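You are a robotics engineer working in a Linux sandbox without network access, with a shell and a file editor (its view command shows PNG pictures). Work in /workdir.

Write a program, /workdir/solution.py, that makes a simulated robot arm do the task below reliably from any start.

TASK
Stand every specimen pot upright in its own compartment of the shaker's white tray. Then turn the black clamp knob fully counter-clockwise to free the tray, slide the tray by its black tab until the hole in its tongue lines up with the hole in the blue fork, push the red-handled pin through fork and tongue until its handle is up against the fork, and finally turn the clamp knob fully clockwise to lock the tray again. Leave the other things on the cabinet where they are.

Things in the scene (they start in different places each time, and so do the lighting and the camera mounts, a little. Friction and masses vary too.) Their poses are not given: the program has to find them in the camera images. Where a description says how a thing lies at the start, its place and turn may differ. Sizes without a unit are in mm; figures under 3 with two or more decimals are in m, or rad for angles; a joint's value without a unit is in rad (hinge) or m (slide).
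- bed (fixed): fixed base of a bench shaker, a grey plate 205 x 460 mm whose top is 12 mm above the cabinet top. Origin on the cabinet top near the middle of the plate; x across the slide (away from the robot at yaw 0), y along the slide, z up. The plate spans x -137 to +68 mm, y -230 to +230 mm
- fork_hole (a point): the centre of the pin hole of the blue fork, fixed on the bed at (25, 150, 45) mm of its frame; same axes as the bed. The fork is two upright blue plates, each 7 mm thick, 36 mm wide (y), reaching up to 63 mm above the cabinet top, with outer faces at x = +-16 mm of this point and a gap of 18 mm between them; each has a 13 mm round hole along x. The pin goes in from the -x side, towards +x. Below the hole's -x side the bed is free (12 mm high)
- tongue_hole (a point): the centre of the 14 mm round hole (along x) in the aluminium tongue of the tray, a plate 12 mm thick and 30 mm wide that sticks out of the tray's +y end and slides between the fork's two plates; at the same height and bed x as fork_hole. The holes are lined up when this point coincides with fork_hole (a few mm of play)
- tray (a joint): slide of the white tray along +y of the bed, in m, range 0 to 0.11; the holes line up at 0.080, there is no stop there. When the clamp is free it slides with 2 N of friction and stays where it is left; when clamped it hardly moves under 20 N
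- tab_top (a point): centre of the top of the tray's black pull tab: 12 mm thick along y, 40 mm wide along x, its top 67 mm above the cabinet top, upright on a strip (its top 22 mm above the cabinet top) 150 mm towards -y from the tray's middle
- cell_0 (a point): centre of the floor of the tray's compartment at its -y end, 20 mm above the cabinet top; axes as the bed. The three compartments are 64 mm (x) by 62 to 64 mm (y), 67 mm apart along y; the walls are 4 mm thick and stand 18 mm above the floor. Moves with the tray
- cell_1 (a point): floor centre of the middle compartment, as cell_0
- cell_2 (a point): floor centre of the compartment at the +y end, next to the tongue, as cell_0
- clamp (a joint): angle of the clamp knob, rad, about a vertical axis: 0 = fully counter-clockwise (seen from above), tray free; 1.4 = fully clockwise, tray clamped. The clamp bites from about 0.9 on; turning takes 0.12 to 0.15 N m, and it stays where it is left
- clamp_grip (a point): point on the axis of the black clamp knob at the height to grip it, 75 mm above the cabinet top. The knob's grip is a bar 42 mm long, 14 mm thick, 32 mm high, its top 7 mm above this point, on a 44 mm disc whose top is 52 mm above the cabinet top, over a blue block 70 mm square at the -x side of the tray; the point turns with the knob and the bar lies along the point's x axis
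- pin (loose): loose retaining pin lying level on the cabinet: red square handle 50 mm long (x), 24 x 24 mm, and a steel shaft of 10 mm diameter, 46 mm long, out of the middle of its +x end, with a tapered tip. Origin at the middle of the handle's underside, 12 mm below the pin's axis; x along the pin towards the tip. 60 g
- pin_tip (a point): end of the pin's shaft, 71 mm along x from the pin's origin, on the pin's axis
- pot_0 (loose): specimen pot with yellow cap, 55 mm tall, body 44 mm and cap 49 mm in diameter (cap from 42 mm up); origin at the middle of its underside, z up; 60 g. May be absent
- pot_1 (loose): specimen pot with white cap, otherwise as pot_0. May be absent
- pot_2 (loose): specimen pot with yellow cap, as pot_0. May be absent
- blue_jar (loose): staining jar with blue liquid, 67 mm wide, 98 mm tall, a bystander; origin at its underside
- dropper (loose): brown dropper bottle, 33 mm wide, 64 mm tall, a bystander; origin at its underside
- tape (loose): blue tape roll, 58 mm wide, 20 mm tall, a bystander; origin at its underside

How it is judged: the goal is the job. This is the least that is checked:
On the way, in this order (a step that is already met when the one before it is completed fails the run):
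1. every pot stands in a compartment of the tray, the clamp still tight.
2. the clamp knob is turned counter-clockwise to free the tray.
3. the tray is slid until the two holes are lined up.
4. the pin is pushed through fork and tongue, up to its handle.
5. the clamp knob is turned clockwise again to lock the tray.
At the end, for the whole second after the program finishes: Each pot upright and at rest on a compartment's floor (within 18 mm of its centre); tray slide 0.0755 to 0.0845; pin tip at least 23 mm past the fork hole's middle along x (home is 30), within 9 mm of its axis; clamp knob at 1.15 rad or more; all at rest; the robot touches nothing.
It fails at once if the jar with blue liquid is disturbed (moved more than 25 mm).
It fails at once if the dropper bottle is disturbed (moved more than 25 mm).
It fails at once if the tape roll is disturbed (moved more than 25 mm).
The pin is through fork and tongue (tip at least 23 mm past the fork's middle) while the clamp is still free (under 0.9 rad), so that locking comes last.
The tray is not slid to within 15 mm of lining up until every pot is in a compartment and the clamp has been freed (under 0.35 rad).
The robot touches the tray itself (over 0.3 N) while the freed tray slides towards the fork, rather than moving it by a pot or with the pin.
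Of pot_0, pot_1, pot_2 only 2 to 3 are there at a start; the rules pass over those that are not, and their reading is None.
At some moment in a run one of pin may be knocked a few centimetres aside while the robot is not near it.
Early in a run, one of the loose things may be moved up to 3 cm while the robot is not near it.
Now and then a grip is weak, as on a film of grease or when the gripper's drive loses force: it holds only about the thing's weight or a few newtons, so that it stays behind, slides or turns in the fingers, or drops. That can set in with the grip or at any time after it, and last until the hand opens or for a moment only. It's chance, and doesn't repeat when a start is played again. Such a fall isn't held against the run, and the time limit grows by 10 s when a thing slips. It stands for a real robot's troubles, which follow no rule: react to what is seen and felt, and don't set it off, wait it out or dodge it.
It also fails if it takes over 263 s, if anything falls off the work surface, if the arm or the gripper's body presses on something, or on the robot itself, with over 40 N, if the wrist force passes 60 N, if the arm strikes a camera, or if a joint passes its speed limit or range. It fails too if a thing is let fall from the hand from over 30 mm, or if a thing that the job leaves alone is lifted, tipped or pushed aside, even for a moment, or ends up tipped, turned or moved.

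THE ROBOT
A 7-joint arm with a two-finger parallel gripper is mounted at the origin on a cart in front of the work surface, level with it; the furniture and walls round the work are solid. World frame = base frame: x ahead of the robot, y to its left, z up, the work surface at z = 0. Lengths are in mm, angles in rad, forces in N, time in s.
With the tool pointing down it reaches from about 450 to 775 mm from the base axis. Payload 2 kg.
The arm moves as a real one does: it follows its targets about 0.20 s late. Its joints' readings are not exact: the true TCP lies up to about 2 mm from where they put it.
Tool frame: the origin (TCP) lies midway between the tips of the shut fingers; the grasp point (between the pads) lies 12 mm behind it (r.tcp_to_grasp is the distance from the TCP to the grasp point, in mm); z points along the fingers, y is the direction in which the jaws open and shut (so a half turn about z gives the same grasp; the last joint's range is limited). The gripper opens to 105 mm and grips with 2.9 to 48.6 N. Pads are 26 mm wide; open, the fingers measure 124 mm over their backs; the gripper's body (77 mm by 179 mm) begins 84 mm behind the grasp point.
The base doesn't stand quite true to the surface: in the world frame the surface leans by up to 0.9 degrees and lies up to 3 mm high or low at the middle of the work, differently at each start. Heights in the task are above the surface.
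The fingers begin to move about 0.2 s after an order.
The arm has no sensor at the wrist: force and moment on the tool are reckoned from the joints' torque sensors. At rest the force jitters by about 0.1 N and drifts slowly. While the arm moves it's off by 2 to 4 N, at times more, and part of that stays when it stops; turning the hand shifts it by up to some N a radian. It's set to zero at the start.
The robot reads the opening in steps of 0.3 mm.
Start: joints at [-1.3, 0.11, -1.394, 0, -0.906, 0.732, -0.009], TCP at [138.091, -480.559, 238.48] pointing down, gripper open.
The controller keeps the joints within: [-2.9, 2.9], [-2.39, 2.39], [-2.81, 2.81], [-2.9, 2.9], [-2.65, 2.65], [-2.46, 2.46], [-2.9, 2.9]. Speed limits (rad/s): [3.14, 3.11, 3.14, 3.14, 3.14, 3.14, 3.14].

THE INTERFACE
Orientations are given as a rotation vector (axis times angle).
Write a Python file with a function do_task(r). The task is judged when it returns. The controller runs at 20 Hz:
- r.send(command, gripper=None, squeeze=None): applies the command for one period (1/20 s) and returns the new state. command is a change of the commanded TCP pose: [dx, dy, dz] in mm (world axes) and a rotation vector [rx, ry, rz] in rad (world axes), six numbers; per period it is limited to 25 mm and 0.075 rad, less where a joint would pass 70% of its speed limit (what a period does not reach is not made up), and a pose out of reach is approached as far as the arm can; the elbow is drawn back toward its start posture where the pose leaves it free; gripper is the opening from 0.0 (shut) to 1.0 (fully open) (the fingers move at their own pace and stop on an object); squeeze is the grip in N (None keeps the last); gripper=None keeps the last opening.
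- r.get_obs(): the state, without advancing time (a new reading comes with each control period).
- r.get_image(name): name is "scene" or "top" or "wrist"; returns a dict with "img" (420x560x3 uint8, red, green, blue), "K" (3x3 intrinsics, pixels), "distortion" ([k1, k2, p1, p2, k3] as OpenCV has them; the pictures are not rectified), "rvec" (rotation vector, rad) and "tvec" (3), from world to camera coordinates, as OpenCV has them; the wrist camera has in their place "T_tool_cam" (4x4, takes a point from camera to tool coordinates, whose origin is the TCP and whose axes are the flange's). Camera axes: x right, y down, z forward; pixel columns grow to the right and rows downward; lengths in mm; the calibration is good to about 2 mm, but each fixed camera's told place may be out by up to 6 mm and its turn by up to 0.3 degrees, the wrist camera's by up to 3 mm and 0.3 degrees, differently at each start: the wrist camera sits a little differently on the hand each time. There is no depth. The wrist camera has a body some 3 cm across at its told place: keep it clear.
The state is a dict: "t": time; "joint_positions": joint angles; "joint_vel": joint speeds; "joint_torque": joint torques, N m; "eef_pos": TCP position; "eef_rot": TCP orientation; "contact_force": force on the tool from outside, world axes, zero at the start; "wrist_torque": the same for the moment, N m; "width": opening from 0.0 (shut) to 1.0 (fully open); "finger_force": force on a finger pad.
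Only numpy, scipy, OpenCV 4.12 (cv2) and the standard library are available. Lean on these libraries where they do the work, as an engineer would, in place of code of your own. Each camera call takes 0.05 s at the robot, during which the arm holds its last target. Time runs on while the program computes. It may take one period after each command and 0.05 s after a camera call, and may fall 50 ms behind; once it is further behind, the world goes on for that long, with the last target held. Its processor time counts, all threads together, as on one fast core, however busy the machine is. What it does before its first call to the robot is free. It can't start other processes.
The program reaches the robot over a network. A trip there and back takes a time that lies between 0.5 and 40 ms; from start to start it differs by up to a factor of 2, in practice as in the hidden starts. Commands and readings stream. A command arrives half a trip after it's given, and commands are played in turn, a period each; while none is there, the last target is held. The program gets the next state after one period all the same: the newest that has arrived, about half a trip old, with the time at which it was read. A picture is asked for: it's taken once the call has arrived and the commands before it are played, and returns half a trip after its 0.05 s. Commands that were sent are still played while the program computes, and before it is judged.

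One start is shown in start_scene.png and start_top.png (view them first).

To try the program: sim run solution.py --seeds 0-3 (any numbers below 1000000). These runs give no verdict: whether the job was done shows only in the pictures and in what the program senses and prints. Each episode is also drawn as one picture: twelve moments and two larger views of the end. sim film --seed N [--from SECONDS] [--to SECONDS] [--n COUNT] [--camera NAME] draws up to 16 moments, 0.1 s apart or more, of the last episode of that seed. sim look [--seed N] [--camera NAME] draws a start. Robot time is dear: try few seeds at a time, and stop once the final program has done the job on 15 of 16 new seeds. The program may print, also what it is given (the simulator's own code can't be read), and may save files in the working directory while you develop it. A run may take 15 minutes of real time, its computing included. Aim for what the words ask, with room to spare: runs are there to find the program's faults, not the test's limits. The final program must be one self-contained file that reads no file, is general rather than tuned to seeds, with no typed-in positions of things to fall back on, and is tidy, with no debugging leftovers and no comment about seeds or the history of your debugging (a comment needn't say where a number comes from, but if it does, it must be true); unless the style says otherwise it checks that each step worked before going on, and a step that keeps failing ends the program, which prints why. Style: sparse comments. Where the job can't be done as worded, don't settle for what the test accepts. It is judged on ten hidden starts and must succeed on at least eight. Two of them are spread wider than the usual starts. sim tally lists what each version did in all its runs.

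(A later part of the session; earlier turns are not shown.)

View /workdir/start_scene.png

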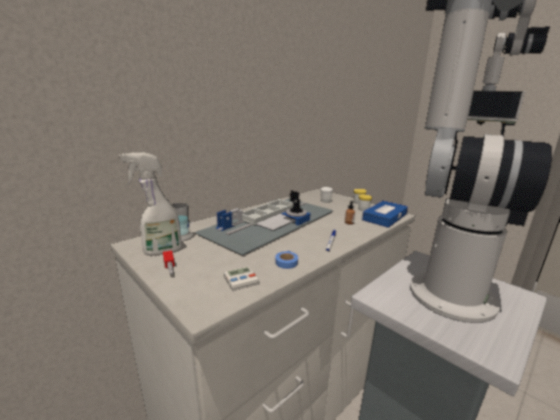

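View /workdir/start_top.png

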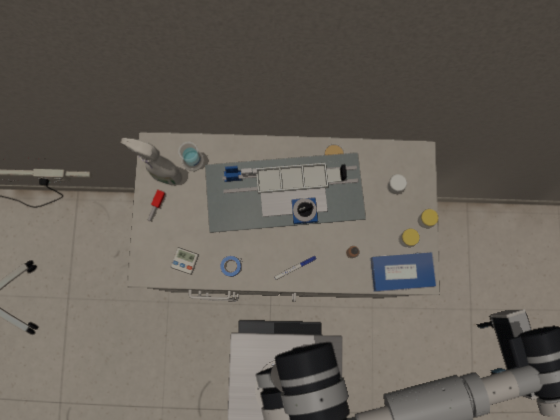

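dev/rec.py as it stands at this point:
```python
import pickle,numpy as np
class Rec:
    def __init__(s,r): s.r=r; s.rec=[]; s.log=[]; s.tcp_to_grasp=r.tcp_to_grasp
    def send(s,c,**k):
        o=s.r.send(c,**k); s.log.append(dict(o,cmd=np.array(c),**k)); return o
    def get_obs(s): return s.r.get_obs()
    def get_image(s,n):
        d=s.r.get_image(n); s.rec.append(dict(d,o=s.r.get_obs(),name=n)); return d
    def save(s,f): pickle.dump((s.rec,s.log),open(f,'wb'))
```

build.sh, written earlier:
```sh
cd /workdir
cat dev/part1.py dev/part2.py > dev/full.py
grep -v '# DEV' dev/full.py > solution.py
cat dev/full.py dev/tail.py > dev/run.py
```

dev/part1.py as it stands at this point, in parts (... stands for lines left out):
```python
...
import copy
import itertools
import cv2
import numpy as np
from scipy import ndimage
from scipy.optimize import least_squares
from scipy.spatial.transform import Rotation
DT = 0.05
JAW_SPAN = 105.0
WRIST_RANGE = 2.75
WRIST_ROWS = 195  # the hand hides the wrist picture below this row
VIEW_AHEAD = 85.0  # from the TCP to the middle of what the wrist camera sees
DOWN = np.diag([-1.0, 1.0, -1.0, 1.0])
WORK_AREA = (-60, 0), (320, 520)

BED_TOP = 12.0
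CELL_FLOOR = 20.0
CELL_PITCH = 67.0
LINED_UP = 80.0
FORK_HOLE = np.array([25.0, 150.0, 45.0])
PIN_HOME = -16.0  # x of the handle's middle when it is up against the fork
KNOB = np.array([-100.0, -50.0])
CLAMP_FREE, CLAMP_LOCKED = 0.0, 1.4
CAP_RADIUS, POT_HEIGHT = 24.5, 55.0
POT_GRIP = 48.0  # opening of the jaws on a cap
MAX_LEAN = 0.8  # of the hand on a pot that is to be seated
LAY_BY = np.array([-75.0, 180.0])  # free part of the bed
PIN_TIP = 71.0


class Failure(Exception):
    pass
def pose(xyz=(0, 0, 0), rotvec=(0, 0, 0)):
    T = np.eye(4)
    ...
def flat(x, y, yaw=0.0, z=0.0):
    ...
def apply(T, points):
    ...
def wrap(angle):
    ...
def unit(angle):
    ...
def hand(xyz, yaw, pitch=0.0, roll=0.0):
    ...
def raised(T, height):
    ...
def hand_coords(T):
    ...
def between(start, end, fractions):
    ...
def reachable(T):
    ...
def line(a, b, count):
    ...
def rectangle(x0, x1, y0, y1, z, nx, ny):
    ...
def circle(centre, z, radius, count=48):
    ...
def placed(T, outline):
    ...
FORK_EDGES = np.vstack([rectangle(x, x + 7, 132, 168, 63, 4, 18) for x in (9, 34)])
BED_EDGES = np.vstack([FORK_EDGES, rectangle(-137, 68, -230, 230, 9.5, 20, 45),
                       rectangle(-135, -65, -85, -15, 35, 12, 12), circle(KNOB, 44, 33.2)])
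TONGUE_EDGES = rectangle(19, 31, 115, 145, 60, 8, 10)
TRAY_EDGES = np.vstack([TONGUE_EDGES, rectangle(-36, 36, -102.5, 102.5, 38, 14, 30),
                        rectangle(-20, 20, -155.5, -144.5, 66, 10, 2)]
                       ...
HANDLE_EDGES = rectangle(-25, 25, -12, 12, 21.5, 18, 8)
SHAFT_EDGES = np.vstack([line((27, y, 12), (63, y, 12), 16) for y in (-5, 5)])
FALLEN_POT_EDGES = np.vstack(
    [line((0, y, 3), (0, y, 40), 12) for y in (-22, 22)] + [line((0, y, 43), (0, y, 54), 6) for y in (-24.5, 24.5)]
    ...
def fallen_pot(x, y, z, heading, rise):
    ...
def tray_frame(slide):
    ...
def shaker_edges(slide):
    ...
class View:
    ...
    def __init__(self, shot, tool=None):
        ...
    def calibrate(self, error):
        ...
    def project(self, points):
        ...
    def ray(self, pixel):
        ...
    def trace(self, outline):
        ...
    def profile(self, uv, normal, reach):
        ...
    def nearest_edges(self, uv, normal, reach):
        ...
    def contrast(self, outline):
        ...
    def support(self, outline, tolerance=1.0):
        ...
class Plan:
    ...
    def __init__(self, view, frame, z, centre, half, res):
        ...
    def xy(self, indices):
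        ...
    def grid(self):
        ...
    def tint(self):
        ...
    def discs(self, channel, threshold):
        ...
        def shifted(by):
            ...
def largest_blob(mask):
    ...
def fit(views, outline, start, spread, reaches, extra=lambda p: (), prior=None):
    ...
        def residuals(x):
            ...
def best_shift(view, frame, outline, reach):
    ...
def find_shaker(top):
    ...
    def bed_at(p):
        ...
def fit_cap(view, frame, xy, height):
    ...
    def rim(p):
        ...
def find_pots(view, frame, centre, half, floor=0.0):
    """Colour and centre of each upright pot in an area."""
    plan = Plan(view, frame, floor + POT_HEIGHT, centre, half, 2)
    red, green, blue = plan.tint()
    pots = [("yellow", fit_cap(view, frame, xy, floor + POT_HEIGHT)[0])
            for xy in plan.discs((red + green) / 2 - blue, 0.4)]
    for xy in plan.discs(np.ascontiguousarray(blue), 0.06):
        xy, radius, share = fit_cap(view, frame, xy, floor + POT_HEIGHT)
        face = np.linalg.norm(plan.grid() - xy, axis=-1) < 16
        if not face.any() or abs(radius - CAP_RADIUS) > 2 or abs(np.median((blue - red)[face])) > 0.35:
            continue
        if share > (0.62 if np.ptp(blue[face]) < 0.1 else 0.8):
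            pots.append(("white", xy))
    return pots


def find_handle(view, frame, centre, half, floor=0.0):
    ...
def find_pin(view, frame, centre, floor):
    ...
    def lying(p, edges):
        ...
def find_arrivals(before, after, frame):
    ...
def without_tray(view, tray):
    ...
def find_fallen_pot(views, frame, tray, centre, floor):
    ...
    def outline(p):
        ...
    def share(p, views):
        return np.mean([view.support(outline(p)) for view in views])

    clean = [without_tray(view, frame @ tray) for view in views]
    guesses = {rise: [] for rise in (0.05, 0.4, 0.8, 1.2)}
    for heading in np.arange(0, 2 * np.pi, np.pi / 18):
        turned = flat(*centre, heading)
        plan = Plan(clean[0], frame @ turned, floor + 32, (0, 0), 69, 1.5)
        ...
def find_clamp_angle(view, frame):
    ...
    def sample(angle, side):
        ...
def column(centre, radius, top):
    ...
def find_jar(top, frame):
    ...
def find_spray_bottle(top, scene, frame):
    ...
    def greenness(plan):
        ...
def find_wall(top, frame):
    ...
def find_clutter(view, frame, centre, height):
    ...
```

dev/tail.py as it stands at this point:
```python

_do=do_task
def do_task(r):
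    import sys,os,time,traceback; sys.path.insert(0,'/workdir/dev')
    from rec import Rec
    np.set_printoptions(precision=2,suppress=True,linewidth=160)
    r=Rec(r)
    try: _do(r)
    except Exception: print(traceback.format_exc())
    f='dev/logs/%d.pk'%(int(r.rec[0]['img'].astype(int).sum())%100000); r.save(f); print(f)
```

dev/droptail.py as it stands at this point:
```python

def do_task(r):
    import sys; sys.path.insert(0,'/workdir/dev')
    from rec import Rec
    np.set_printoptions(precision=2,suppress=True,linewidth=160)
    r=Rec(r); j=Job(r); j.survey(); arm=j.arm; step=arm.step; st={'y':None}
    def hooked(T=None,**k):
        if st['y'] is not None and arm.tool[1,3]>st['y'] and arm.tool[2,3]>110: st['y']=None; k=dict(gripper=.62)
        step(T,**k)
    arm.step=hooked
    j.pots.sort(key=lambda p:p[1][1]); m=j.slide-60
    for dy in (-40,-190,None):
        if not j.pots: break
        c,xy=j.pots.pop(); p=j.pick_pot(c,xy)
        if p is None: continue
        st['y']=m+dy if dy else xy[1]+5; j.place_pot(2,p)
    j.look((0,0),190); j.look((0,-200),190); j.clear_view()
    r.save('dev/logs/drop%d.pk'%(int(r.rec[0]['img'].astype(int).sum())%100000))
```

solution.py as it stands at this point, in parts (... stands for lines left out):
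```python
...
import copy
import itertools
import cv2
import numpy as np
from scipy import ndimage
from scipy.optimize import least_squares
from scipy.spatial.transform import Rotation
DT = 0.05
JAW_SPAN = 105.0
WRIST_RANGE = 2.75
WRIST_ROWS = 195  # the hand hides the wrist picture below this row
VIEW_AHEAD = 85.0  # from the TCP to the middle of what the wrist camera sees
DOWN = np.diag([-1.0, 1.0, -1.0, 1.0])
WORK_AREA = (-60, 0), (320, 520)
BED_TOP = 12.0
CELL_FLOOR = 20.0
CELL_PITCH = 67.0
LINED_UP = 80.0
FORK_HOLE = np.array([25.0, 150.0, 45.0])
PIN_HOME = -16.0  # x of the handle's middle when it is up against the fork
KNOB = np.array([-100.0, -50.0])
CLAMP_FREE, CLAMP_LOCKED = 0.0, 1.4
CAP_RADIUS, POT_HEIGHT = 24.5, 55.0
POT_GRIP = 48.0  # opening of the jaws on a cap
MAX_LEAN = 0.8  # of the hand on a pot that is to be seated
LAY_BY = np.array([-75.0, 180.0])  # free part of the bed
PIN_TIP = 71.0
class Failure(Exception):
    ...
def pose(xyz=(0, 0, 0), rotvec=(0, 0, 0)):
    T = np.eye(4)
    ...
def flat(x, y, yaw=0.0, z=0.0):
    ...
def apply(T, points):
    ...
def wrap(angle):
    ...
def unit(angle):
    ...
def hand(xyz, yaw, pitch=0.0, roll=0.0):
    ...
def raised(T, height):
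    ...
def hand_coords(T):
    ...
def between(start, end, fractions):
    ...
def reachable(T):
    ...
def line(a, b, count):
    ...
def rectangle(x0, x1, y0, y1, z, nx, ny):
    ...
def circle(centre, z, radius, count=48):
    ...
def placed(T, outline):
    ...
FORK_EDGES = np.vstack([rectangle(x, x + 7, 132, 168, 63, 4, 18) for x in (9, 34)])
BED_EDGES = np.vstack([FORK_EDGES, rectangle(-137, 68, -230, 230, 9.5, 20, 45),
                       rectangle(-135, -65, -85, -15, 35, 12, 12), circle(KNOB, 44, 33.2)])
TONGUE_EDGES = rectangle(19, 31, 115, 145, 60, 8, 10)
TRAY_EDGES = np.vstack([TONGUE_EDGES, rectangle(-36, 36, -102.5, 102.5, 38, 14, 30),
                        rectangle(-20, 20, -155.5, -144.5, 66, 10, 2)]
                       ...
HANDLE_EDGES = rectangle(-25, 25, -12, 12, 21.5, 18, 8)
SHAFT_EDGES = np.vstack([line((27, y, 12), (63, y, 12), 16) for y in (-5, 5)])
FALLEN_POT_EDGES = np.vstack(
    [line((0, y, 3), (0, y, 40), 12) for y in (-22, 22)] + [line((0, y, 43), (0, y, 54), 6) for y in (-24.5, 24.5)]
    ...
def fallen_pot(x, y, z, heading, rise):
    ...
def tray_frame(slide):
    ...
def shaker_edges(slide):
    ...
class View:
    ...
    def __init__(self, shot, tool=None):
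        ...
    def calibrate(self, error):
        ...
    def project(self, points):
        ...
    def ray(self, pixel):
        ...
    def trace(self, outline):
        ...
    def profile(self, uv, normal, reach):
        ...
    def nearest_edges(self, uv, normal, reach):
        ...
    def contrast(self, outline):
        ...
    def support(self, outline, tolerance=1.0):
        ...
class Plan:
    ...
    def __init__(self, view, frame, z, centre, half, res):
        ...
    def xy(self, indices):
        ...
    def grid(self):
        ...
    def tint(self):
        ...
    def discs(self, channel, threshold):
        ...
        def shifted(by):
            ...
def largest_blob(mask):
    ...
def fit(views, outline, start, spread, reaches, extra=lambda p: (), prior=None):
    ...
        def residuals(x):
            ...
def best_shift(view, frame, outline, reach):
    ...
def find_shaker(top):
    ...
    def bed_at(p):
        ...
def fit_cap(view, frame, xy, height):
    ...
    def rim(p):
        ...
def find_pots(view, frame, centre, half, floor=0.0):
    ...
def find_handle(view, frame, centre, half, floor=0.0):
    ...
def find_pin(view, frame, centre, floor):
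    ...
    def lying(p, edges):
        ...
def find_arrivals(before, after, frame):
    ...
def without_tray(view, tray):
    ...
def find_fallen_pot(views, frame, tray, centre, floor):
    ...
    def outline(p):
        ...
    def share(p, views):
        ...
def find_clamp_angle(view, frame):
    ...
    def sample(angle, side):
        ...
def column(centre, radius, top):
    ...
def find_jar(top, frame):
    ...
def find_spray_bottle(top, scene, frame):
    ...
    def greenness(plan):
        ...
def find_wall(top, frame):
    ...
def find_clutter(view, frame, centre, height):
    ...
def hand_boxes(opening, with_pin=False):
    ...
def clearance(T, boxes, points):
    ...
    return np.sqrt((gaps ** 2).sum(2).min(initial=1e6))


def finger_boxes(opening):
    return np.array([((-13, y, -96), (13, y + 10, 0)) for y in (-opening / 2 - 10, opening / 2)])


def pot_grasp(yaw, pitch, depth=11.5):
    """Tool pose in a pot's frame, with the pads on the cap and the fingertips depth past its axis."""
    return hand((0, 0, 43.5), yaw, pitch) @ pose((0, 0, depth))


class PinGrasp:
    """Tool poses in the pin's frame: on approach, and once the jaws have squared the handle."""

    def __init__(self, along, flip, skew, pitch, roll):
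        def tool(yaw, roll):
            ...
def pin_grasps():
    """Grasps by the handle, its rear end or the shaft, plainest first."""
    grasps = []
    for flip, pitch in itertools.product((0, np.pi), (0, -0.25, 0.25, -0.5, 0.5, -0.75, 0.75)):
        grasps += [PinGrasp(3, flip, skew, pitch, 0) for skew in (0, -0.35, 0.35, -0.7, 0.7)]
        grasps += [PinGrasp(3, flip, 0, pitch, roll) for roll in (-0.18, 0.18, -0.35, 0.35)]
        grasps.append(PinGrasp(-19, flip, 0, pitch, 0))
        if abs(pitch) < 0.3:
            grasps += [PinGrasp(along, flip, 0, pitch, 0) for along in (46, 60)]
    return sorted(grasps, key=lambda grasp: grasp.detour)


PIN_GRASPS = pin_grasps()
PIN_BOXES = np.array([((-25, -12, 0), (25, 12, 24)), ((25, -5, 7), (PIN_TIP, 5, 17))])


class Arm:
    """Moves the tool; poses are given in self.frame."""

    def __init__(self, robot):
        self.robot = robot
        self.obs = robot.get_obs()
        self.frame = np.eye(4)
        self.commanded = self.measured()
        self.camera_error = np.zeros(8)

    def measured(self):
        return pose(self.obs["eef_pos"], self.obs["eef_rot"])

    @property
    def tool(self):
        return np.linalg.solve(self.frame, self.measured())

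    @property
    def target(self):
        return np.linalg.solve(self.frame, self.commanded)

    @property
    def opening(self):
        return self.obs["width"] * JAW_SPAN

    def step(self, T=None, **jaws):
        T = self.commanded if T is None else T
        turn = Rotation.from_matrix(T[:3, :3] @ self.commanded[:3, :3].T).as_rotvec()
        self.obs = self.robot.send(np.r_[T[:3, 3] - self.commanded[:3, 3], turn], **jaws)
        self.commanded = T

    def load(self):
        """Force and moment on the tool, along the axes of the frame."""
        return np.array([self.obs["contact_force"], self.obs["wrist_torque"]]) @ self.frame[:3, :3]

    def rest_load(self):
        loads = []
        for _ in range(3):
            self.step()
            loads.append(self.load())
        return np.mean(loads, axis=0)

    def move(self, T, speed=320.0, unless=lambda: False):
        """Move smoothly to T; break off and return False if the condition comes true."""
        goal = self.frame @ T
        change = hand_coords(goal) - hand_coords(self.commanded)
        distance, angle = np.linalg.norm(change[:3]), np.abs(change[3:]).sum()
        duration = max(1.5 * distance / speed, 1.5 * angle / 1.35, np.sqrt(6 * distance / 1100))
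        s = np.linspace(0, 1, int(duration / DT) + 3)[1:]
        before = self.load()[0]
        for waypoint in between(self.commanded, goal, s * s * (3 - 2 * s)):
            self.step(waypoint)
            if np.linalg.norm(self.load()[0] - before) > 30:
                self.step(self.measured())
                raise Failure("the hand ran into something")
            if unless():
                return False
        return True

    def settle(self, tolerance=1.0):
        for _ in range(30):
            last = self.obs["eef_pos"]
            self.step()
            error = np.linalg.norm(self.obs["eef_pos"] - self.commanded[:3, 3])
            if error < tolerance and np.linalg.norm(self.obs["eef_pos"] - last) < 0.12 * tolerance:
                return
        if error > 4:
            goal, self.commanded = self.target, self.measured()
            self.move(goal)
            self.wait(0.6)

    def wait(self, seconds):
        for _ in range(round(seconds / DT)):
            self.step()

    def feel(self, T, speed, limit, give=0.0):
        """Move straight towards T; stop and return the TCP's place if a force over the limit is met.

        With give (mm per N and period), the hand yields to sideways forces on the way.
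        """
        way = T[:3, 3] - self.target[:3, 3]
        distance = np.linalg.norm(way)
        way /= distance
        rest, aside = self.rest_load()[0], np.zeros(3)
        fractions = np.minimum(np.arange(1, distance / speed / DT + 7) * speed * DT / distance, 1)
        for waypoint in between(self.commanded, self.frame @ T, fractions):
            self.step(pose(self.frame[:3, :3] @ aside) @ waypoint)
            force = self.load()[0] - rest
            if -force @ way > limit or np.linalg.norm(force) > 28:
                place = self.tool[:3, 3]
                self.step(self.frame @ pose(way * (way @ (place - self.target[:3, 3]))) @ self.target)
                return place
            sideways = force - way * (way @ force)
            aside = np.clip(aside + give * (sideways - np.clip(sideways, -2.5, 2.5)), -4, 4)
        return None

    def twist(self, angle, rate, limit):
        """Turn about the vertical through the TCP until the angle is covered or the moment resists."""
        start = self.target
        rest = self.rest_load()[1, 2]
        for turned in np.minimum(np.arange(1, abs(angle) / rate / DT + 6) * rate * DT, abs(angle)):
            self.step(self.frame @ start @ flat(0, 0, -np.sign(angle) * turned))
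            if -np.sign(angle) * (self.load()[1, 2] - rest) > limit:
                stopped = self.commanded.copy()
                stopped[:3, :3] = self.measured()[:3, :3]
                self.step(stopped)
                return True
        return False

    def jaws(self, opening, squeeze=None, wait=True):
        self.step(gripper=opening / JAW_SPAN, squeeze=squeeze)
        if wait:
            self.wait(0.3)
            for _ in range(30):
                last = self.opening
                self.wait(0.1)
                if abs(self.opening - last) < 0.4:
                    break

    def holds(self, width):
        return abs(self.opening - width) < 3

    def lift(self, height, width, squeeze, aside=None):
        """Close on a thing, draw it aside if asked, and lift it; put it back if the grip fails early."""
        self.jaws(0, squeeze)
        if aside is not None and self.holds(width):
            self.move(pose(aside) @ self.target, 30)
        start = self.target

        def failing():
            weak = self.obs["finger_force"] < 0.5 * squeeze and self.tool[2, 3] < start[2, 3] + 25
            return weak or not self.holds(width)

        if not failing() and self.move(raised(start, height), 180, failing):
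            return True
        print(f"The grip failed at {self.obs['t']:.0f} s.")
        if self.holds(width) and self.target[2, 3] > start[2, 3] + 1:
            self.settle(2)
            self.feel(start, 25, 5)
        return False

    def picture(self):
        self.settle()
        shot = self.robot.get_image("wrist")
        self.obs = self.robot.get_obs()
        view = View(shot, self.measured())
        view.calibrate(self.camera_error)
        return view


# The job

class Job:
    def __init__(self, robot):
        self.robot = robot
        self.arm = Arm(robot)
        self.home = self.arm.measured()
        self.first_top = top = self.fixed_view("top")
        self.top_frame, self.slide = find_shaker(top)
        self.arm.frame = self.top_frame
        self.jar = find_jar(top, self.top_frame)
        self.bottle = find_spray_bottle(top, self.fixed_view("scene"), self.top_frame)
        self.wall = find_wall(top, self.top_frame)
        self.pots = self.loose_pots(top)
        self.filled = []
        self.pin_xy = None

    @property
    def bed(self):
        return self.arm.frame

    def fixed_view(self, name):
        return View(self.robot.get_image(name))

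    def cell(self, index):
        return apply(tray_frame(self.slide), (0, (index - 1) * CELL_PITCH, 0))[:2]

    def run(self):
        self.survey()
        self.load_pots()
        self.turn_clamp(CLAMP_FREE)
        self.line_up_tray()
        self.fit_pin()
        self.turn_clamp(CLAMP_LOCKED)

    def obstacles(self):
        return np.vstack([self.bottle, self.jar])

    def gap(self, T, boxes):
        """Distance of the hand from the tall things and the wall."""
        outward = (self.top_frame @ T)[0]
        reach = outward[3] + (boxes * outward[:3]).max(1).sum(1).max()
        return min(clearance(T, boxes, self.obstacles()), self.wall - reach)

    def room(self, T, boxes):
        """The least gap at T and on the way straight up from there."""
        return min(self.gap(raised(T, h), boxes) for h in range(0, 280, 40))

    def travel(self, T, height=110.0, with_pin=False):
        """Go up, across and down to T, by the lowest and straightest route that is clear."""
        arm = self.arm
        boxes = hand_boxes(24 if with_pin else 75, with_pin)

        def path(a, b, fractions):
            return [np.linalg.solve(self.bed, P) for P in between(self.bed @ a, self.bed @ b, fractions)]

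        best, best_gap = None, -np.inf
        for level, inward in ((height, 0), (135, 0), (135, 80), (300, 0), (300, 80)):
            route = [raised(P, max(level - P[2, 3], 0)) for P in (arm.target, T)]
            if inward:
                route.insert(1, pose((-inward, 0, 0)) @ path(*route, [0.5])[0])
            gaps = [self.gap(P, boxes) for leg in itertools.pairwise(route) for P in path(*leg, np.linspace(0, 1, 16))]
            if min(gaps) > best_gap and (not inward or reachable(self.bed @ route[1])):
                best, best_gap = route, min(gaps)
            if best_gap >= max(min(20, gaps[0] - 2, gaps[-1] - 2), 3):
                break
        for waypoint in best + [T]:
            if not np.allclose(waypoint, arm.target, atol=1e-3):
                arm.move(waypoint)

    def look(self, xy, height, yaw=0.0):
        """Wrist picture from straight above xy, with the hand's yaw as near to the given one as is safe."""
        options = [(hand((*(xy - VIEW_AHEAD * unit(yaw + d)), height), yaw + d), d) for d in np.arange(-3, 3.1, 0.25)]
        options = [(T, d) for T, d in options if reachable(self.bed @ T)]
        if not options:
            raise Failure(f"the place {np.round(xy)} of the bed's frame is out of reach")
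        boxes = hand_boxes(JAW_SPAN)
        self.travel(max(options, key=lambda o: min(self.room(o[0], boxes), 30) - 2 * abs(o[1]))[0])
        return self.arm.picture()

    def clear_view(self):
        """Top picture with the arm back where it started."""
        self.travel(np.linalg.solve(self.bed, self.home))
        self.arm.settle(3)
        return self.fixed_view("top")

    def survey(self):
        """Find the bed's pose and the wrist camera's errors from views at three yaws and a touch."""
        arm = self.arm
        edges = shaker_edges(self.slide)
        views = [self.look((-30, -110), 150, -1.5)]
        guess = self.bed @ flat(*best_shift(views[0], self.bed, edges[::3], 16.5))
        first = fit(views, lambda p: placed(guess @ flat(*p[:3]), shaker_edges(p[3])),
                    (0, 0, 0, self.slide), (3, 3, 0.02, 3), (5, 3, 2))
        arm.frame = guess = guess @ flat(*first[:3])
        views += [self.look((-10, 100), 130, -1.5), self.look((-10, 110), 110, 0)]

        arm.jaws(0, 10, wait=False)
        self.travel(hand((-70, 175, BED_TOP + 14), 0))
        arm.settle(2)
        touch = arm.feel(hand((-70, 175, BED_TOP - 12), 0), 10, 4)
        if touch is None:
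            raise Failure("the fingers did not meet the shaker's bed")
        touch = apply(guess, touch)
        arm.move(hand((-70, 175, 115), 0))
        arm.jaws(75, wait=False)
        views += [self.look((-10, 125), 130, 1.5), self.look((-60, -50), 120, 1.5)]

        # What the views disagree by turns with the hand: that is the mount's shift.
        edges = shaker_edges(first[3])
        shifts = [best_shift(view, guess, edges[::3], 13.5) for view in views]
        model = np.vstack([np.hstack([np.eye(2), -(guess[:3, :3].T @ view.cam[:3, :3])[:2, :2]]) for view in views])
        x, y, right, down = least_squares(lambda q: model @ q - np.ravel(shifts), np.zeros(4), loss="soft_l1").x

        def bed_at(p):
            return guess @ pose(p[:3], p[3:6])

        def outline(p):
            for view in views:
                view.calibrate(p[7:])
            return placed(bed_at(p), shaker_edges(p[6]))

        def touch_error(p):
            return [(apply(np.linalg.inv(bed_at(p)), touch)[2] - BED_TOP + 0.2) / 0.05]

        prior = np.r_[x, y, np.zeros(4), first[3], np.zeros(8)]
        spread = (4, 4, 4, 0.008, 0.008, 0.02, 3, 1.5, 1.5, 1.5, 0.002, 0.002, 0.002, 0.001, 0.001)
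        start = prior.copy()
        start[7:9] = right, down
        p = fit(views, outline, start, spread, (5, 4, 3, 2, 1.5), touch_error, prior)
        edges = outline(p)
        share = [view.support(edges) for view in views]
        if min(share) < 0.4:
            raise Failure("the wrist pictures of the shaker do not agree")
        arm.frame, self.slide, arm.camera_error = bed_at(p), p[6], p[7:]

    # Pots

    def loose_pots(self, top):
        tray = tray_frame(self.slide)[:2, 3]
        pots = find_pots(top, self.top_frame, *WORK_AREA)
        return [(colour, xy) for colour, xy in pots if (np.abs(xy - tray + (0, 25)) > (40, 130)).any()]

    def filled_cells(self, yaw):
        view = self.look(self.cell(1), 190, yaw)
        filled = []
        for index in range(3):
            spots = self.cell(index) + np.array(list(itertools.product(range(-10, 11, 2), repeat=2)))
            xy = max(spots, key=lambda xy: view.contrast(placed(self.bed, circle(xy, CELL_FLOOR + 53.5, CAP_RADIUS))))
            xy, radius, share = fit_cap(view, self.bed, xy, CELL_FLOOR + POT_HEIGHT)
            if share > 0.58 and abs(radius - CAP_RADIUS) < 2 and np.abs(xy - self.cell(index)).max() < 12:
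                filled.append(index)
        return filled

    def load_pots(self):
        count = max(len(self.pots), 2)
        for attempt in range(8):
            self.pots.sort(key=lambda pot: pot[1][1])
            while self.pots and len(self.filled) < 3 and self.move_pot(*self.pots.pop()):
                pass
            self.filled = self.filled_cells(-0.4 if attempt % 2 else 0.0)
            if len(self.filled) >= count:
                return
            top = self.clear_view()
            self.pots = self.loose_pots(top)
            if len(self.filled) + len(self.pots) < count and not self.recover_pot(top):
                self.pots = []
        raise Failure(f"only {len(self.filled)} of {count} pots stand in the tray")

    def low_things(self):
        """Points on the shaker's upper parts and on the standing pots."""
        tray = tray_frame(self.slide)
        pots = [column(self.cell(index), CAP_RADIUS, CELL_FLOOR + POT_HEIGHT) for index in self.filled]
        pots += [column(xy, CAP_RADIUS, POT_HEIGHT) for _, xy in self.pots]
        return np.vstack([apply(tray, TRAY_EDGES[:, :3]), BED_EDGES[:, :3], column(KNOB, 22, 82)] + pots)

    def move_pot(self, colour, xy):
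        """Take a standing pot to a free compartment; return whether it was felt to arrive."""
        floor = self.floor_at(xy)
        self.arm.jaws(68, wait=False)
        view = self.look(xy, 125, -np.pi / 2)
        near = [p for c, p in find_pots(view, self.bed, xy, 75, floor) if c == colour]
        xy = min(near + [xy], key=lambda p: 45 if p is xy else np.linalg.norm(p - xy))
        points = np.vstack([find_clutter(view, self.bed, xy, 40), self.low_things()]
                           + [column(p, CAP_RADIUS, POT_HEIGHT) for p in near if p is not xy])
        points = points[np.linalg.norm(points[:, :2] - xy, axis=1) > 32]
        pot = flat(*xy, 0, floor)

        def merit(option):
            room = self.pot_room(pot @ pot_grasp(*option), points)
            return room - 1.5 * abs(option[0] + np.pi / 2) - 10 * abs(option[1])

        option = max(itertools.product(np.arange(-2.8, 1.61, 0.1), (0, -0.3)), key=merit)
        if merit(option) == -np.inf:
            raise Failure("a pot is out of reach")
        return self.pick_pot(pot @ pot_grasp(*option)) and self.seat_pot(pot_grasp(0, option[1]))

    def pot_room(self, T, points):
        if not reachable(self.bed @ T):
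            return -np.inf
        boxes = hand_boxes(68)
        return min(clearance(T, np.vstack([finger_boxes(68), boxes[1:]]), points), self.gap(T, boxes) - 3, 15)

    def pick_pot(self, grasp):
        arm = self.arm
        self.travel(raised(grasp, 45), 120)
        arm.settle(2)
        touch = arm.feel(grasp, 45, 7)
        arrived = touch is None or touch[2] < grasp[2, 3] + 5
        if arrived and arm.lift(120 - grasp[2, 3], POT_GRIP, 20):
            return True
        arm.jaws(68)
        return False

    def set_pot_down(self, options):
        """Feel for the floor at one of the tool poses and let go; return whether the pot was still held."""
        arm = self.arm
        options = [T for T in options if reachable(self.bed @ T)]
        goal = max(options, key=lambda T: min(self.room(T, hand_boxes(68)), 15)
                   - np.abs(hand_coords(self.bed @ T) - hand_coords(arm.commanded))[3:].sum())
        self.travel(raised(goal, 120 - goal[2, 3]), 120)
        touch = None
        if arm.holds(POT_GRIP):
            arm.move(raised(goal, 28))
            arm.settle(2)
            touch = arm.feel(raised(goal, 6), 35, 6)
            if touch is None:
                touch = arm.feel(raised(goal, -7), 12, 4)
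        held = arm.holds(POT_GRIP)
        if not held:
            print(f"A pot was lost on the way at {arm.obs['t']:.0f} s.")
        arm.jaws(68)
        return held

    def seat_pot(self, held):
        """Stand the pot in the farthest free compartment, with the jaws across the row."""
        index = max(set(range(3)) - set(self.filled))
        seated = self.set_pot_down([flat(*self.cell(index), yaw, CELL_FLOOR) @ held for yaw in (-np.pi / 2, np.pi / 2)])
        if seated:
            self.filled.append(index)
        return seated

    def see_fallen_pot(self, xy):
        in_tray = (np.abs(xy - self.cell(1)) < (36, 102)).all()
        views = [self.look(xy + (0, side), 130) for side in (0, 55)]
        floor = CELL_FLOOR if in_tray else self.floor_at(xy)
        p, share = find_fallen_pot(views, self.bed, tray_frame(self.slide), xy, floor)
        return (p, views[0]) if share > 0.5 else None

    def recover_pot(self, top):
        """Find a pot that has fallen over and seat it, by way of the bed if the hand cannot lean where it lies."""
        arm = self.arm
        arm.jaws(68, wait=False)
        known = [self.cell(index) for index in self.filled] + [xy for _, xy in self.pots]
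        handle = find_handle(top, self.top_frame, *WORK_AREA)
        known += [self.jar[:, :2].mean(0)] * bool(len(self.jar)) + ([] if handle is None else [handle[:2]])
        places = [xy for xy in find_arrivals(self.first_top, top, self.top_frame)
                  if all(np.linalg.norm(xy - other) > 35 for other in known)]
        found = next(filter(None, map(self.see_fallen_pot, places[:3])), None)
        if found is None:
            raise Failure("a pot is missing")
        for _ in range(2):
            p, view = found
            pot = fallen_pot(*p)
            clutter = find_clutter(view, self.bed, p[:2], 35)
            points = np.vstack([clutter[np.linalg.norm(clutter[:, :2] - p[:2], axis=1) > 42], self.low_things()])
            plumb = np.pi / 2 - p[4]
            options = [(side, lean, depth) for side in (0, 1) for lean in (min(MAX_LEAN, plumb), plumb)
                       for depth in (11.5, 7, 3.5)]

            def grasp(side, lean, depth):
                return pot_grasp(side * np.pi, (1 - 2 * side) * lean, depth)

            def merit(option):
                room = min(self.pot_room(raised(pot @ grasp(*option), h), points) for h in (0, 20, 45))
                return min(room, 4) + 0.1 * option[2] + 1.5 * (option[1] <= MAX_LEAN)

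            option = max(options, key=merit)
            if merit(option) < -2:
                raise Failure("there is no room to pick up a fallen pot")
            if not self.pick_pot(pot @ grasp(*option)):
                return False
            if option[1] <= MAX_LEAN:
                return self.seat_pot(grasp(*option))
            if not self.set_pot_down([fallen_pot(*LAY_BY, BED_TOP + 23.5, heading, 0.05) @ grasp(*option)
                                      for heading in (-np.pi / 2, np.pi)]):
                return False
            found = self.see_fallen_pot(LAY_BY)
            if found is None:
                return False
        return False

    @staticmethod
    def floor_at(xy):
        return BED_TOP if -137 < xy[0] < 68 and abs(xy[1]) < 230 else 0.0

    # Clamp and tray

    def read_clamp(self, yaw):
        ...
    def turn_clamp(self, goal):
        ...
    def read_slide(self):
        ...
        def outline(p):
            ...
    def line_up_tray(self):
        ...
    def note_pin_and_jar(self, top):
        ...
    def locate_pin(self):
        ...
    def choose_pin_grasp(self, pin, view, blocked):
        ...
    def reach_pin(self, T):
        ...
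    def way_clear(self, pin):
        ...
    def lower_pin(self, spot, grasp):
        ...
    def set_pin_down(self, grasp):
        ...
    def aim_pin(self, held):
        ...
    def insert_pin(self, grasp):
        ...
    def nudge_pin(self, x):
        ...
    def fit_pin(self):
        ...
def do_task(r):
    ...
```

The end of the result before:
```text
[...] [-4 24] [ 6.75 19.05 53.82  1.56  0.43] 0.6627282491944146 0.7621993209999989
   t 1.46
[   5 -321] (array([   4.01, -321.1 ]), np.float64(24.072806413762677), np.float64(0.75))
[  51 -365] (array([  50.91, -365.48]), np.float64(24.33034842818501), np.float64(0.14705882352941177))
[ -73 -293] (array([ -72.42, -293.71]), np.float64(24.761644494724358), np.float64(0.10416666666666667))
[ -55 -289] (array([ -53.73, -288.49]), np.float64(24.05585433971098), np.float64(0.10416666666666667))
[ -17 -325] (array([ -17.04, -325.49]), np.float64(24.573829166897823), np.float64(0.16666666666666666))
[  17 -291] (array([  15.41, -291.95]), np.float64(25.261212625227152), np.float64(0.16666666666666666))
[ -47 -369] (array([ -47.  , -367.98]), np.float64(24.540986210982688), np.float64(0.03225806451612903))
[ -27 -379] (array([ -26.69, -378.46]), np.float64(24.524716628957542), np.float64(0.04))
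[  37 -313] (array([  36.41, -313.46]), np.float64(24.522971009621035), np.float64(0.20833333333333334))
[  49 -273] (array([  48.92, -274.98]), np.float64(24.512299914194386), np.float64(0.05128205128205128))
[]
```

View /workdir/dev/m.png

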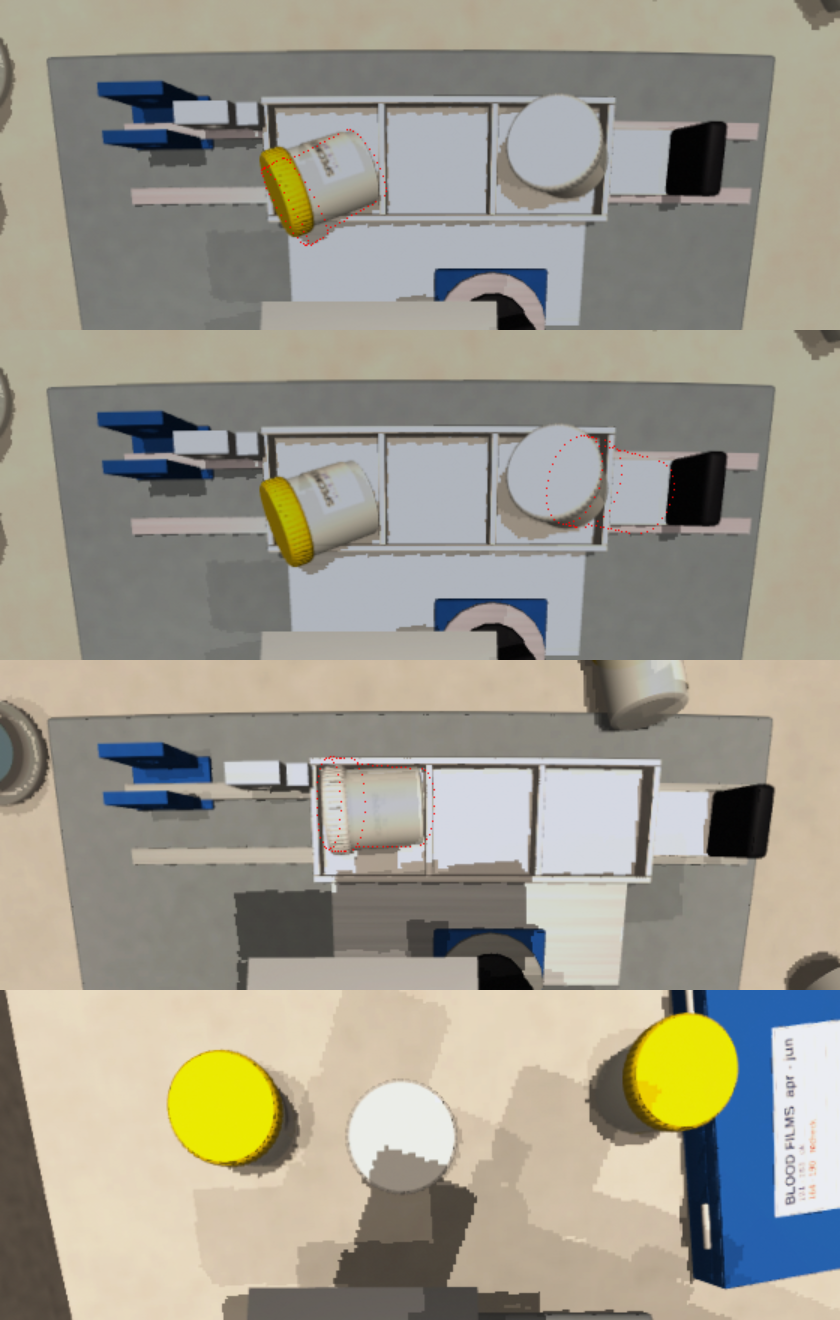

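```bash
cd /workdir; python3 - <<'E'
def sub(a,b,new):
    global s
    i=s.index(a); j=s.index(b,i); s=s[:i]+new+s[j:]
def rep(a,b):
    global s
    assert a in s,a
    s=s.replace(a,b)
s=open('dev/part1.py').read()
rep("if share > (0.62 if np.ptp(blue[face]) < 0.1 else 0.8):","if share > (0.6 if view.tool is not None or np.ptp(blue[face]) < 0.1 else 0.8):")
rep("floor + 32, (0, 0), 69, 1.5)","floor + 32, (0, 0), 63, 1.5)")
rep("MAX_LEAN = 0.8  # of the hand on a pot that is to be seated","LEAN = 0.8  # of the hand, from the axis of a lying pot that it stands up")
rep("POT_GRIP = 48.0  # opening of the jaws on a cap","CAP_GRIP, BODY_GRIP = 48.0, 44.0")
open('dev/part1.py','w').write(s)
s=open('dev/part2.py').read()
rep('''def pot_grasp(yaw, pitch, depth=11.5):
    """Tool pose in a pot's frame, with the pads on the cap and the fingertips depth past its axis."""
    return hand((0, 0, 43.5), yaw, pitch) @ pose((0, 0, depth))''','''def pot_grasp(yaw, pitch):
    """Tool pose in a pot's frame, with the pads on the cap."""
    return hand((0, 0, 43.5), yaw, pitch) @ pose((0, 0, 11.5))''')
rep('''    def holds(self, width):
        return abs(self.opening - width) < 3
''','''    def holds(self, width, tolerance=2.5):
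        return abs(self.opening - width) < tolerance
''')
rep('''    def lift(self, height, width, squeeze, aside=None):''','''    def lift(self, height, width, squeeze, aside=None, tolerance=2.5):''')
rep("return weak or not self.holds(width)","return weak or not self.holds(width, tolerance)")
rep("if self.holds(width) and self.target[2, 3]","if self.holds(width, tolerance) and self.target[2, 3]")
sub('    def filled_cells','    def low_things','''    def caps_in_tray(self, yaw):
        """For each compartment, the best match for a cap and how much of its rim was seen."""
        view = self.look(self.cell(1), 190, yaw)
        caps = []
        for index in range(3):
            rim = circle(self.cell(index), CELL_FLOOR + POT_HEIGHT - 1.5, CAP_RADIUS)
            xy = self.cell(index) + best_shift(view, self.bed, rim, 15)
            xy, radius, share = fit_cap(view, self.bed, xy, CELL_FLOOR + POT_HEIGHT)
            print("cell", index, xy - self.cell(index), round(radius, 1), round(share, 2))  # DEV
            caps.append((xy, share if abs(radius - CAP_RADIUS) < 2 else 0))
        return caps

    def load_pots(self):
        count = max(len(self.pots), 2)
        for attempt in range(9):
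            self.pots.sort(key=lambda pot: pot[1][1])
            while self.pots and len(self.filled) < 3 and self.move_pot(*self.pots.pop()):
                pass
            caps = self.caps_in_tray(-0.4 if attempt % 2 else 0.0)
            self.filled = [index for index in self.filled if caps[index][1] > 0.55]
            if len(self.filled) >= count:
                return
            dropped_in = [index for index in range(3) if index not in self.filled and caps[index][1] > 0.55]
            if dropped_in:
                self.reseat_pot(dropped_in[0], caps[dropped_in[0]][0])
                continue
            top = self.clear_view()
            self.pots = [(colour, xy) for colour, xy in self.loose_pots(top)
                         if fit_cap(top, self.top_frame, xy, POT_HEIGHT)[2] > 0.6]
            if len(self.filled) + len(self.pots) < count and not self.recover_pot(top):
                self.pots = []
        raise Failure(f"only {len(self.filled)} of {count} pots stand in the tray")

    def reseat_pot(self, index, xy):
        """A pot that fell into the tray may lean on a wall: lift it and set it down again."""
        self.arm.jaws(68, wait=False)
        if not (self.pick_pot(flat(*xy, 0, CELL_FLOOR + 2) @ pot_grasp(-np.pi / 2, 0), tolerance=6)
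                and self.seat_pot(pot_grasp(0, 0), index)):
            self.pots = []

''')
rep("return self.pick_pot(pot @ pot_grasp(*option)) and self.seat_pot(pot_grasp(0, option[1]))","return self.pick_pot(pot @ pot_grasp(*option)) and self.seat_pot(pot_grasp(0, option[1]))")
sub('    def pick_pot','    def see_fallen_pot','''    def pick_pot(self, grasp, tolerance=2.5):
        arm = self.arm
        self.travel(raised(grasp, 45), CARRY_HEIGHT)
        arm.settle(2)
        touch = arm.feel(grasp, 45, 7)
        arrived = touch is None or touch[2] < grasp[2, 3] + 6
        if arrived and arm.lift(CARRY_HEIGHT - grasp[2, 3], CAP_GRIP, 20, tolerance=tolerance):
            return True
        arm.jaws(68)
        return False

    def set_pot_down(self, options):
        """Feel for the floor at one of the tool poses and let go; return whether the pot was still held."""
        arm = self.arm
        options = [T for T in options if reachable(self.bed @ T)]
        goal = max(options, key=lambda T: min(self.room(T, hand_boxes(68)), 15)
                   - np.abs(hand_coords(self.bed @ T) - hand_coords(arm.commanded))[3:].sum())
        self.travel(raised(goal, CARRY_HEIGHT - goal[2, 3]), CARRY_HEIGHT)
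        if arm.holds(CAP_GRIP, 8):
            arm.move(raised(goal, 28))
            arm.settle(2)
            if arm.feel(raised(goal, 6), 35, 6) is None:
                arm.feel(raised(goal, -7), 12, 4)
        held = arm.holds(CAP_GRIP, 8)
        print("  place", arm.tool[:3, 3] - goal[:3, 3], round(arm.opening, 1), round(arm.obs["finger_force"], 1))  # DEV
        if not held:
            print(f"A pot was lost on the way at {arm.obs['t']:.0f} s.")
        arm.jaws(68)
        return held

    def seat_pot(self, held, index=None):
        """Stand the pot in a compartment, by default the farthest free one, with the jaws across the row."""
        if index is None:
            index = max(set(range(3)) - set(self.filled))
        seated = self.set_pot_down([flat(*self.cell(index), yaw, CELL_FLOOR) @ held for yaw in (-np.pi / 2, np.pi / 2)])
        if seated:
            self.filled.append(index)
        return seated

''')
sub('    def see_fallen_pot','    @staticmethod\n    def floor_at','''    def over_tray(self, xy):
        return (np.abs(xy - self.cell(1)) < (45, 110)).all()

    def see_fallen_pot(self, xy):
        views = [self.look(xy + (0, side), 130) for side in (0, 55)]
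        floor = CELL_FLOOR if self.over_tray(xy) else self.floor_at(xy)
        p, share = find_fallen_pot(views, self.bed, tray_frame(self.slide), xy, floor)
        print("fallen", xy, p, round(share, 2), round(self.arm.obs["t"], 1))  # DEV
        return (p, views[0]) if share > 0.45 else None

    def recover_pot(self, top):
        """Find a pot that has fallen over and seat it, by way of the bed if the hand cannot lean where it lies."""
        self.arm.jaws(68, wait=False)
        known = [self.cell(index) for index in self.filled] + [xy for _, xy in self.pots]
        self.note_pin_and_jar(top)
        known += [] if self.pin_xy is None else [self.pin_xy]
        known += [self.jar[:, :2].mean(0)] if len(self.jar) else []
        places = [xy for xy in find_arrivals(self.first_top, top, self.top_frame)
                  if all(np.linalg.norm(xy - other) > 35 for other in known)]
        found = next(filter(None, map(self.see_fallen_pot, places[:3])), None)
        if found is None:
            raise Failure("a pot is missing")
        for _ in range(3):
            p, view = found
            xy, heading = p[:2], p[3]
            floor = self.floor_at(xy)
            clutter = find_clutter(view, self.bed, xy, 30)
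            points = np.vstack([clutter[np.linalg.norm(clutter[:, :2] - xy, axis=1) > 42], self.low_things()])

            def room(T):
                return min(self.pot_room(raised(T, h), points) for h in (0, 20, 45))

            if p[4] < 0.3 and not self.over_tray(xy):
                pot = fallen_pot(*xy, floor + 23.5, heading, 0.05)
                held = max((pot_grasp(0, LEAN), pot_grasp(np.pi, -LEAN)), key=lambda T: room(pot @ T))
                print("  lean grasp", room(pot @ held))  # DEV
                if room(pot @ held) > 6:
                    return self.pick_pot(pot @ held) and self.seat_pot(held)

            pot = flat(*xy, heading, WALL_TOP + 2.5 if self.over_tray(xy) else floor + 12)
            options = [hand((0, 0, 0), yaw, pitch) for pitch in (0, -0.3, 0.3) for yaw in (0, np.pi, -0.3, 0.3)]
            held = max(options, key=lambda T: min(room(pot @ T), 2))
            print("  plumb grasp", room(pot @ held), hand_coords(held))  # DEV
            if room(pot @ held) < 0:
                raise Failure("there is no room to pick up a fallen pot")
            if not (self.pick_pot(pot @ held, tolerance=7)
                    and self.set_pot_down([flat(*LAY_BY, -np.pi / 2, BED_TOP + 9) @ held])):
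                return False
            for colour, xy in find_pots(self.look(LAY_BY, 130), self.bed, LAY_BY, 60, BED_TOP):
                return self.move_pot(colour, xy)
            found = self.see_fallen_pot(LAY_BY)
            if found is None:
                break
        return False

''')
open('dev/part2.py','w').write(s)
s=open('dev/part1.py').read()
rep("CAP_GRIP, BODY_GRIP = 48.0, 44.0","CAP_GRIP = 47.7  # opening of the jaws on a cap\nCARRY_HEIGHT = 122.0")
rep("CELL_FLOOR = 20.0","CELL_FLOOR, WALL_TOP = 20.0, 38.0")
open('dev/part1.py','w').write(s)
E
cat > dev/droptail.py <<'E'

def do_task(r):
    import sys,traceback; sys.path.insert(0,'/workdir/dev')
    from rec import Rec
    np.set_printoptions(precision=2,suppress=True,linewidth=160)
    r=Rec(r); j=Job(r); j.survey(); arm=j.arm; step=arm.step; st={'n':0}; m=j.slide-60
    def hooked(T=None,**k):
        if st['n']==0 and len(j.filled)==WHICH and arm.holds(47.7) and arm.obs['finger_force']>5 and arm.tool[1,3]>m+WHERE and arm.tool[2,3]>112: st['n']=1; k=dict(gripper=.62)
        step(T,**k)
    arm.step=hooked
    try: j.load_pots(); print('loaded')
    except Exception: print(traceback.format_exc())
    r.save('dev/logs/drop%d.pk'%(int(r.rec[0]['img'].astype(int).sum())%100000))
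E
cat > dev/drop.sh <<'E'
cd /workdir; (cat dev/full.py dev/droptail.py; echo "WHICH=$2; WHERE=$3") > dev/drop.py; sim run dev/drop.py --seeds $1 | grep -v 'label\|survey\|shifts\|run$'
E
sh dev/build.sh; mkdir -p dev/old; mv dev/logs/*.pk dev/old/; sh dev/drop.sh 3 0 -40; sh dev/drop.sh 4 0 -300; sh dev/drop.sh 5 1 -180
```

```text
seed 3: ran (109.48 s, 4.55 s of it while the program computed)
  peaks (forces smoothed over 0.04 s; joint_speed as a share of its limit): {'wrist_N': 30.37, 'joint_speed': 0.62}
  printed:
    pot white [ -23.1  -305.91] [] 22.5
      pot grasp [-1.6  0. ] 15.0
      grip 47.6 20.0
      place [ -0.95 -14.92  71.65] 64.1 0.0
    A pot was lost on the way at 29 s.
    cell 0 [ 5.26 -0.03] 24.7 0.33
    cell 1 [ 5.73 10.32] 24.5 0.4
    cell 2 [  8.74 -15.24] 24.2 0.52
    arrivals [[4, 14]] [42.73]
    [(np.float64(0.76), np.float64(0.6), [8.2, 11.9, 48.4, 1.6, 0.1]), (np.float64(0.59), np.float64(0.4), [9.5, 12.6, 48.3, 1.7, 0.1]), (np.float64(0.59), np.float64(0.35), [8.2, 9.8, 47.5, 1.6, 0.4]), (np.float64(0.53), np.float64(0.35), [7.7, 9.0, 45.1, 4.7, 0.1])]
    fallen [ 4 14] [ 8.25 11.94 48.37  1.58  0.07] 0.76 40.1
      plumb grasp 2.4999999999999996 [0. 0. 0. 0. 0. 0.]
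      grip 43.1 20.4
    The grip failed at 45 s.
    cell 0 [ 4.69 14.26] 25.2 0.33
    cell 1 [ 2.12 -5.98] 24.4 0.42
    cell 2 [  7.11 -14.02] 24.5 0.52
    arrivals [[-138, 354], [4, 14]] [31.87 41.78]
    [(np.float64(0.71), np.float64(0.6), [7.5, 11.9, 48.1, 1.6, 0.1]), (np.float64(0.53), np.float64(0.39), [8.7, 12.6, 48.5, 1.7, 0.1]), (np.float64(0.55), np.float64(0.32), [7.4, 9.6, 49.8, 1.6, 0.4]), (np.float64(0.52), np.float64(0.35), [8.0, 14.9, 52.1, 4.9, 1.2])]
    fallen [ 4 14] [ 7.52 11.94 48.11  1.59  0.05] 0.71 59.4
      plumb grasp 2.4999999999999996 [0. 0. 0. 0. 0. 0.]
      grip 43.1 19.9
      place [ 0.11 -0.4  10.84] 43.1 21.5
    [(np.float64(0.78), np.float64(0.78), [-75.8, 180.3, 33.0, 4.7, 0.1]), (np.float64(0.64), np.float64(0.64), [-75.2, 180.5, 33.1, 4.6, 0.1]), (np.float64(0.51), np.float64(0.51), [-75.5, 196.3, 39.1, 1.6, 0.1]), (np.float64(0.47), np.float64(0.47), [-77.4, 180.2, 32.7, 4.8, 0.1])]
    fallen [-75. 180.] [-75.76 180.27  32.97   4.7    0.08] 0.78 76.2
      lean grasp 14.67759514056535
      grip 47.1 20.0
      place [-0.03 -0.56  2.42] 46.8 20.0
    pot yellow [-113.17 -346.71] [array([ 1.83, -0.32])] 94.8
      pot grasp [-1.5  0. ] 14.9
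      grip 47.6 20.0
      place [ 0.12 -0.05  1.28] 47.6 20.0
    cell 0 [-12.35  -0.04] 24.9 0.35
    cell 1 [-0.77  0.57] 24.7 0.98
    cell 2 [-1.02 -3.03] 24.7 0.83
    loaded
seed 3 drawn, picture: /workdir/pics/film_66_3.png
seed 4: ran (109.47 s, 4.56 s of it while the program computed)
  peaks (forces smoothed over 0.04 s; joint_speed as a share of its limit): {'wrist_N': 12.14, 'joint_speed': 0.64}
  printed:
    pot white [ -81.2 -285.1] [array([-10.26,  14.62])] 22.0
      pot grasp [-1.6  0. ] 15.0
      grip 47.1 20.0
      place [ -6.47 -17.45  73.23] 65.2 0.0
    A pot was lost on the way at 28 s.
    cell 0 [5.56 2.68] 25.0 0.29
    cell 1 [2.75 4.34] 24.3 0.31
    cell 2 [ 2.69 -2.67] 24.6 0.31
    arrivals [[-106, -296]] [32.57]
    [(np.float64(0.68), np.float64(0.68), [-111.1, -317.5, 23.0, 4.2, 0.1]), (np.float64(0.66), np.float64(0.66), [-111.7, -318.4, 22.9, 4.3, 0.1]), (np.float64(0.62), np.float64(0.62), [-112.1, -319.5, 27.9, 4.2, 0.3]), (np.float64(0.53), np.float64(0.53), [-112.7, -316.0, 23.7, 4.1, 0.0])]
    fallen [-106 -296] [-111.07 -317.55   23.01    4.2     0.07] 0.68 39.3
      lean grasp 0.0
      plumb grasp 5.494995315672195 [ 0.   0.   0.  -0.3 -0.3 -0. ]
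      grip 47.3 18.1
      place [0.06 0.08 1.42] 43.4 20.0
    [(np.float64(0.78), np.float64(0.78), [-77.0, 176.4, 32.0, 4.4, 0.1]), (np.float64(0.69), np.float64(0.69), [-77.3, 176.4, 32.9, 4.5, 0.1]), (np.float64(0.55), np.float64(0.55), [-76.1, 176.3, 33.2, 1.2, -0.0]), (np.float64(0.49), np.float64(0.49), [-77.9, 177.5, 33.7, 4.3, 0.1])]
    fallen [-75. 180.] [-77.04 176.41  32.04   4.39   0.07] 0.78 58.7
      lean grasp 15
      grip 47.1 20.0
    The grip failed at 65 s.
    cell 0 [5.44 2.65] 24.4 0.31
    cell 1 [1.78 4.53] 24.5 0.35
    cell 2 [4.36 0.69] 25.0 0.33
    arrivals [[-82, 170]] [31.52]
    [(np.float64(0.8), np.float64(0.8), [-79.6, 178.2, 33.8, 4.4, 0.1]), (np.float64(0.69), np.float64(0.69), [-79.6, 178.2, 32.1, 4.4, 0.0]), (np.float64(0.54), np.float64(0.54), [-77.4, 178.0, 33.1, 4.3, 0.0]), (np.float64(0.53), np.float64(0.53), [-79.3, 179.2, 34.3, 1.2, 0.0])]
    fallen [-82 170] [-79.55 178.15  33.8    4.36   0.06] 0.8 78.4
      lean grasp 14.27460276527343
      grip 47.1 20.0
      place [-0.17  0.1   2.27] 47.1 20.0
    pot yellow [  76.45 -378.11] [array([ 1.38, -1.3 ])] 94.8
      pot grasp [-1.6  0. ] 15.0
      grip 46.8 19.9
      place [ 0.12 -0.21  2.02] 46.5 20.0
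    cell 0 [5.43 2.54] 24.8 0.29
    cell 1 [1.18 1.55] 24.7 0.98
    cell 2 [0.01 0.14] 24.3 0.92
    loaded
seed 4 drawn, picture: /workdir/pics/film_67_4.png
seed 5: ran (90.08 s, 3.45 s of it while the program computed)
  peaks (forces smoothed over 0.04 s; joint_speed as a share of its limit): {'wrist_N': 9.86, 'joint_speed': 0.61}
  printed:
    pot yellow [ -31.02 -309.8 ] [array([ 0.6 , -1.65])] 22.3
      pot grasp [-1.6  0. ] 15.0
      grip 47.3 20.0
      place [ 0.11 -0.23  0.91] 47.3 20.0
    pot white [  48.52 -388.52] [array([ 2.15, -3.65])] 35.2
      pot grasp [-1.6  0. ] 15.0
      grip 47.9 20.0
      place [  2.87 -15.98  72.26] 65.2 0.0
    A pot was lost on the way at 41 s.
    cell 0 [5.66 3.  ] 25.1 0.25
    cell 1 [6.02 3.56] 24.3 0.33
    cell 2 [-0.81  0.25] 24.8 0.94
    arrivals [[-114, 304], [-16, -102], [-10, 34]] [32.46 35.47 31.02]
    [(np.float64(0.71), np.float64(0.59), [-13.4, -95.1, 52.8, 1.8, 0.7]), (np.float64(0.5), np.float64(0.4), [-13.7, -94.1, 49.6, 1.8, 0.4]), (np.float64(0.46), np.float64(0.37), [-14.7, -112.1, 46.4, 1.6, 0.1]), (np.float64(0.48), np.float64(0.33), [-15.4, -94.8, 51.1, 1.6, 0.4])]
    fallen [ -16 -102] [-13.38 -95.07  52.76   1.77   0.69] 0.71 52.6
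      plumb grasp 2.5 [0. 0. 0. 0. 0. 0.]
      grip 45.6 18.9
      place [-0.05  0.31 -5.73] 43.9 21.1
    [(np.float64(0.81), np.float64(0.81), [-72.0, 181.9, 33.6, 4.7, 0.1]), (np.float64(0.77), np.float64(0.77), [-72.2, 182.2, 34.4, 4.7, 0.1]), (np.float64(0.52), np.float64(0.52), [-72.1, 183.4, 36.4, 4.6, 0.5]), (np.float64(0.5), np.float64(0.5), [-72.4, 184.9, 37.6, 4.7, 0.5])]
    fallen [-75. 180.] [-72.01 181.95  33.59   4.66   0.06] 0.81 71.6
      lean grasp 14.852597348772665
      grip 48.5 20.0
      place [-0.19 -0.23  1.84] 48.5 20.0
    cell 0 [5.58 3.02] 24.6 0.31
    cell 1 [-1.04 -0.21] 24.9 0.96
    cell 2 [-0.72  0.37] 24.7 0.98
    loaded
seed 5 drawn, picture: /workdir/pics/film_68_5.png
```

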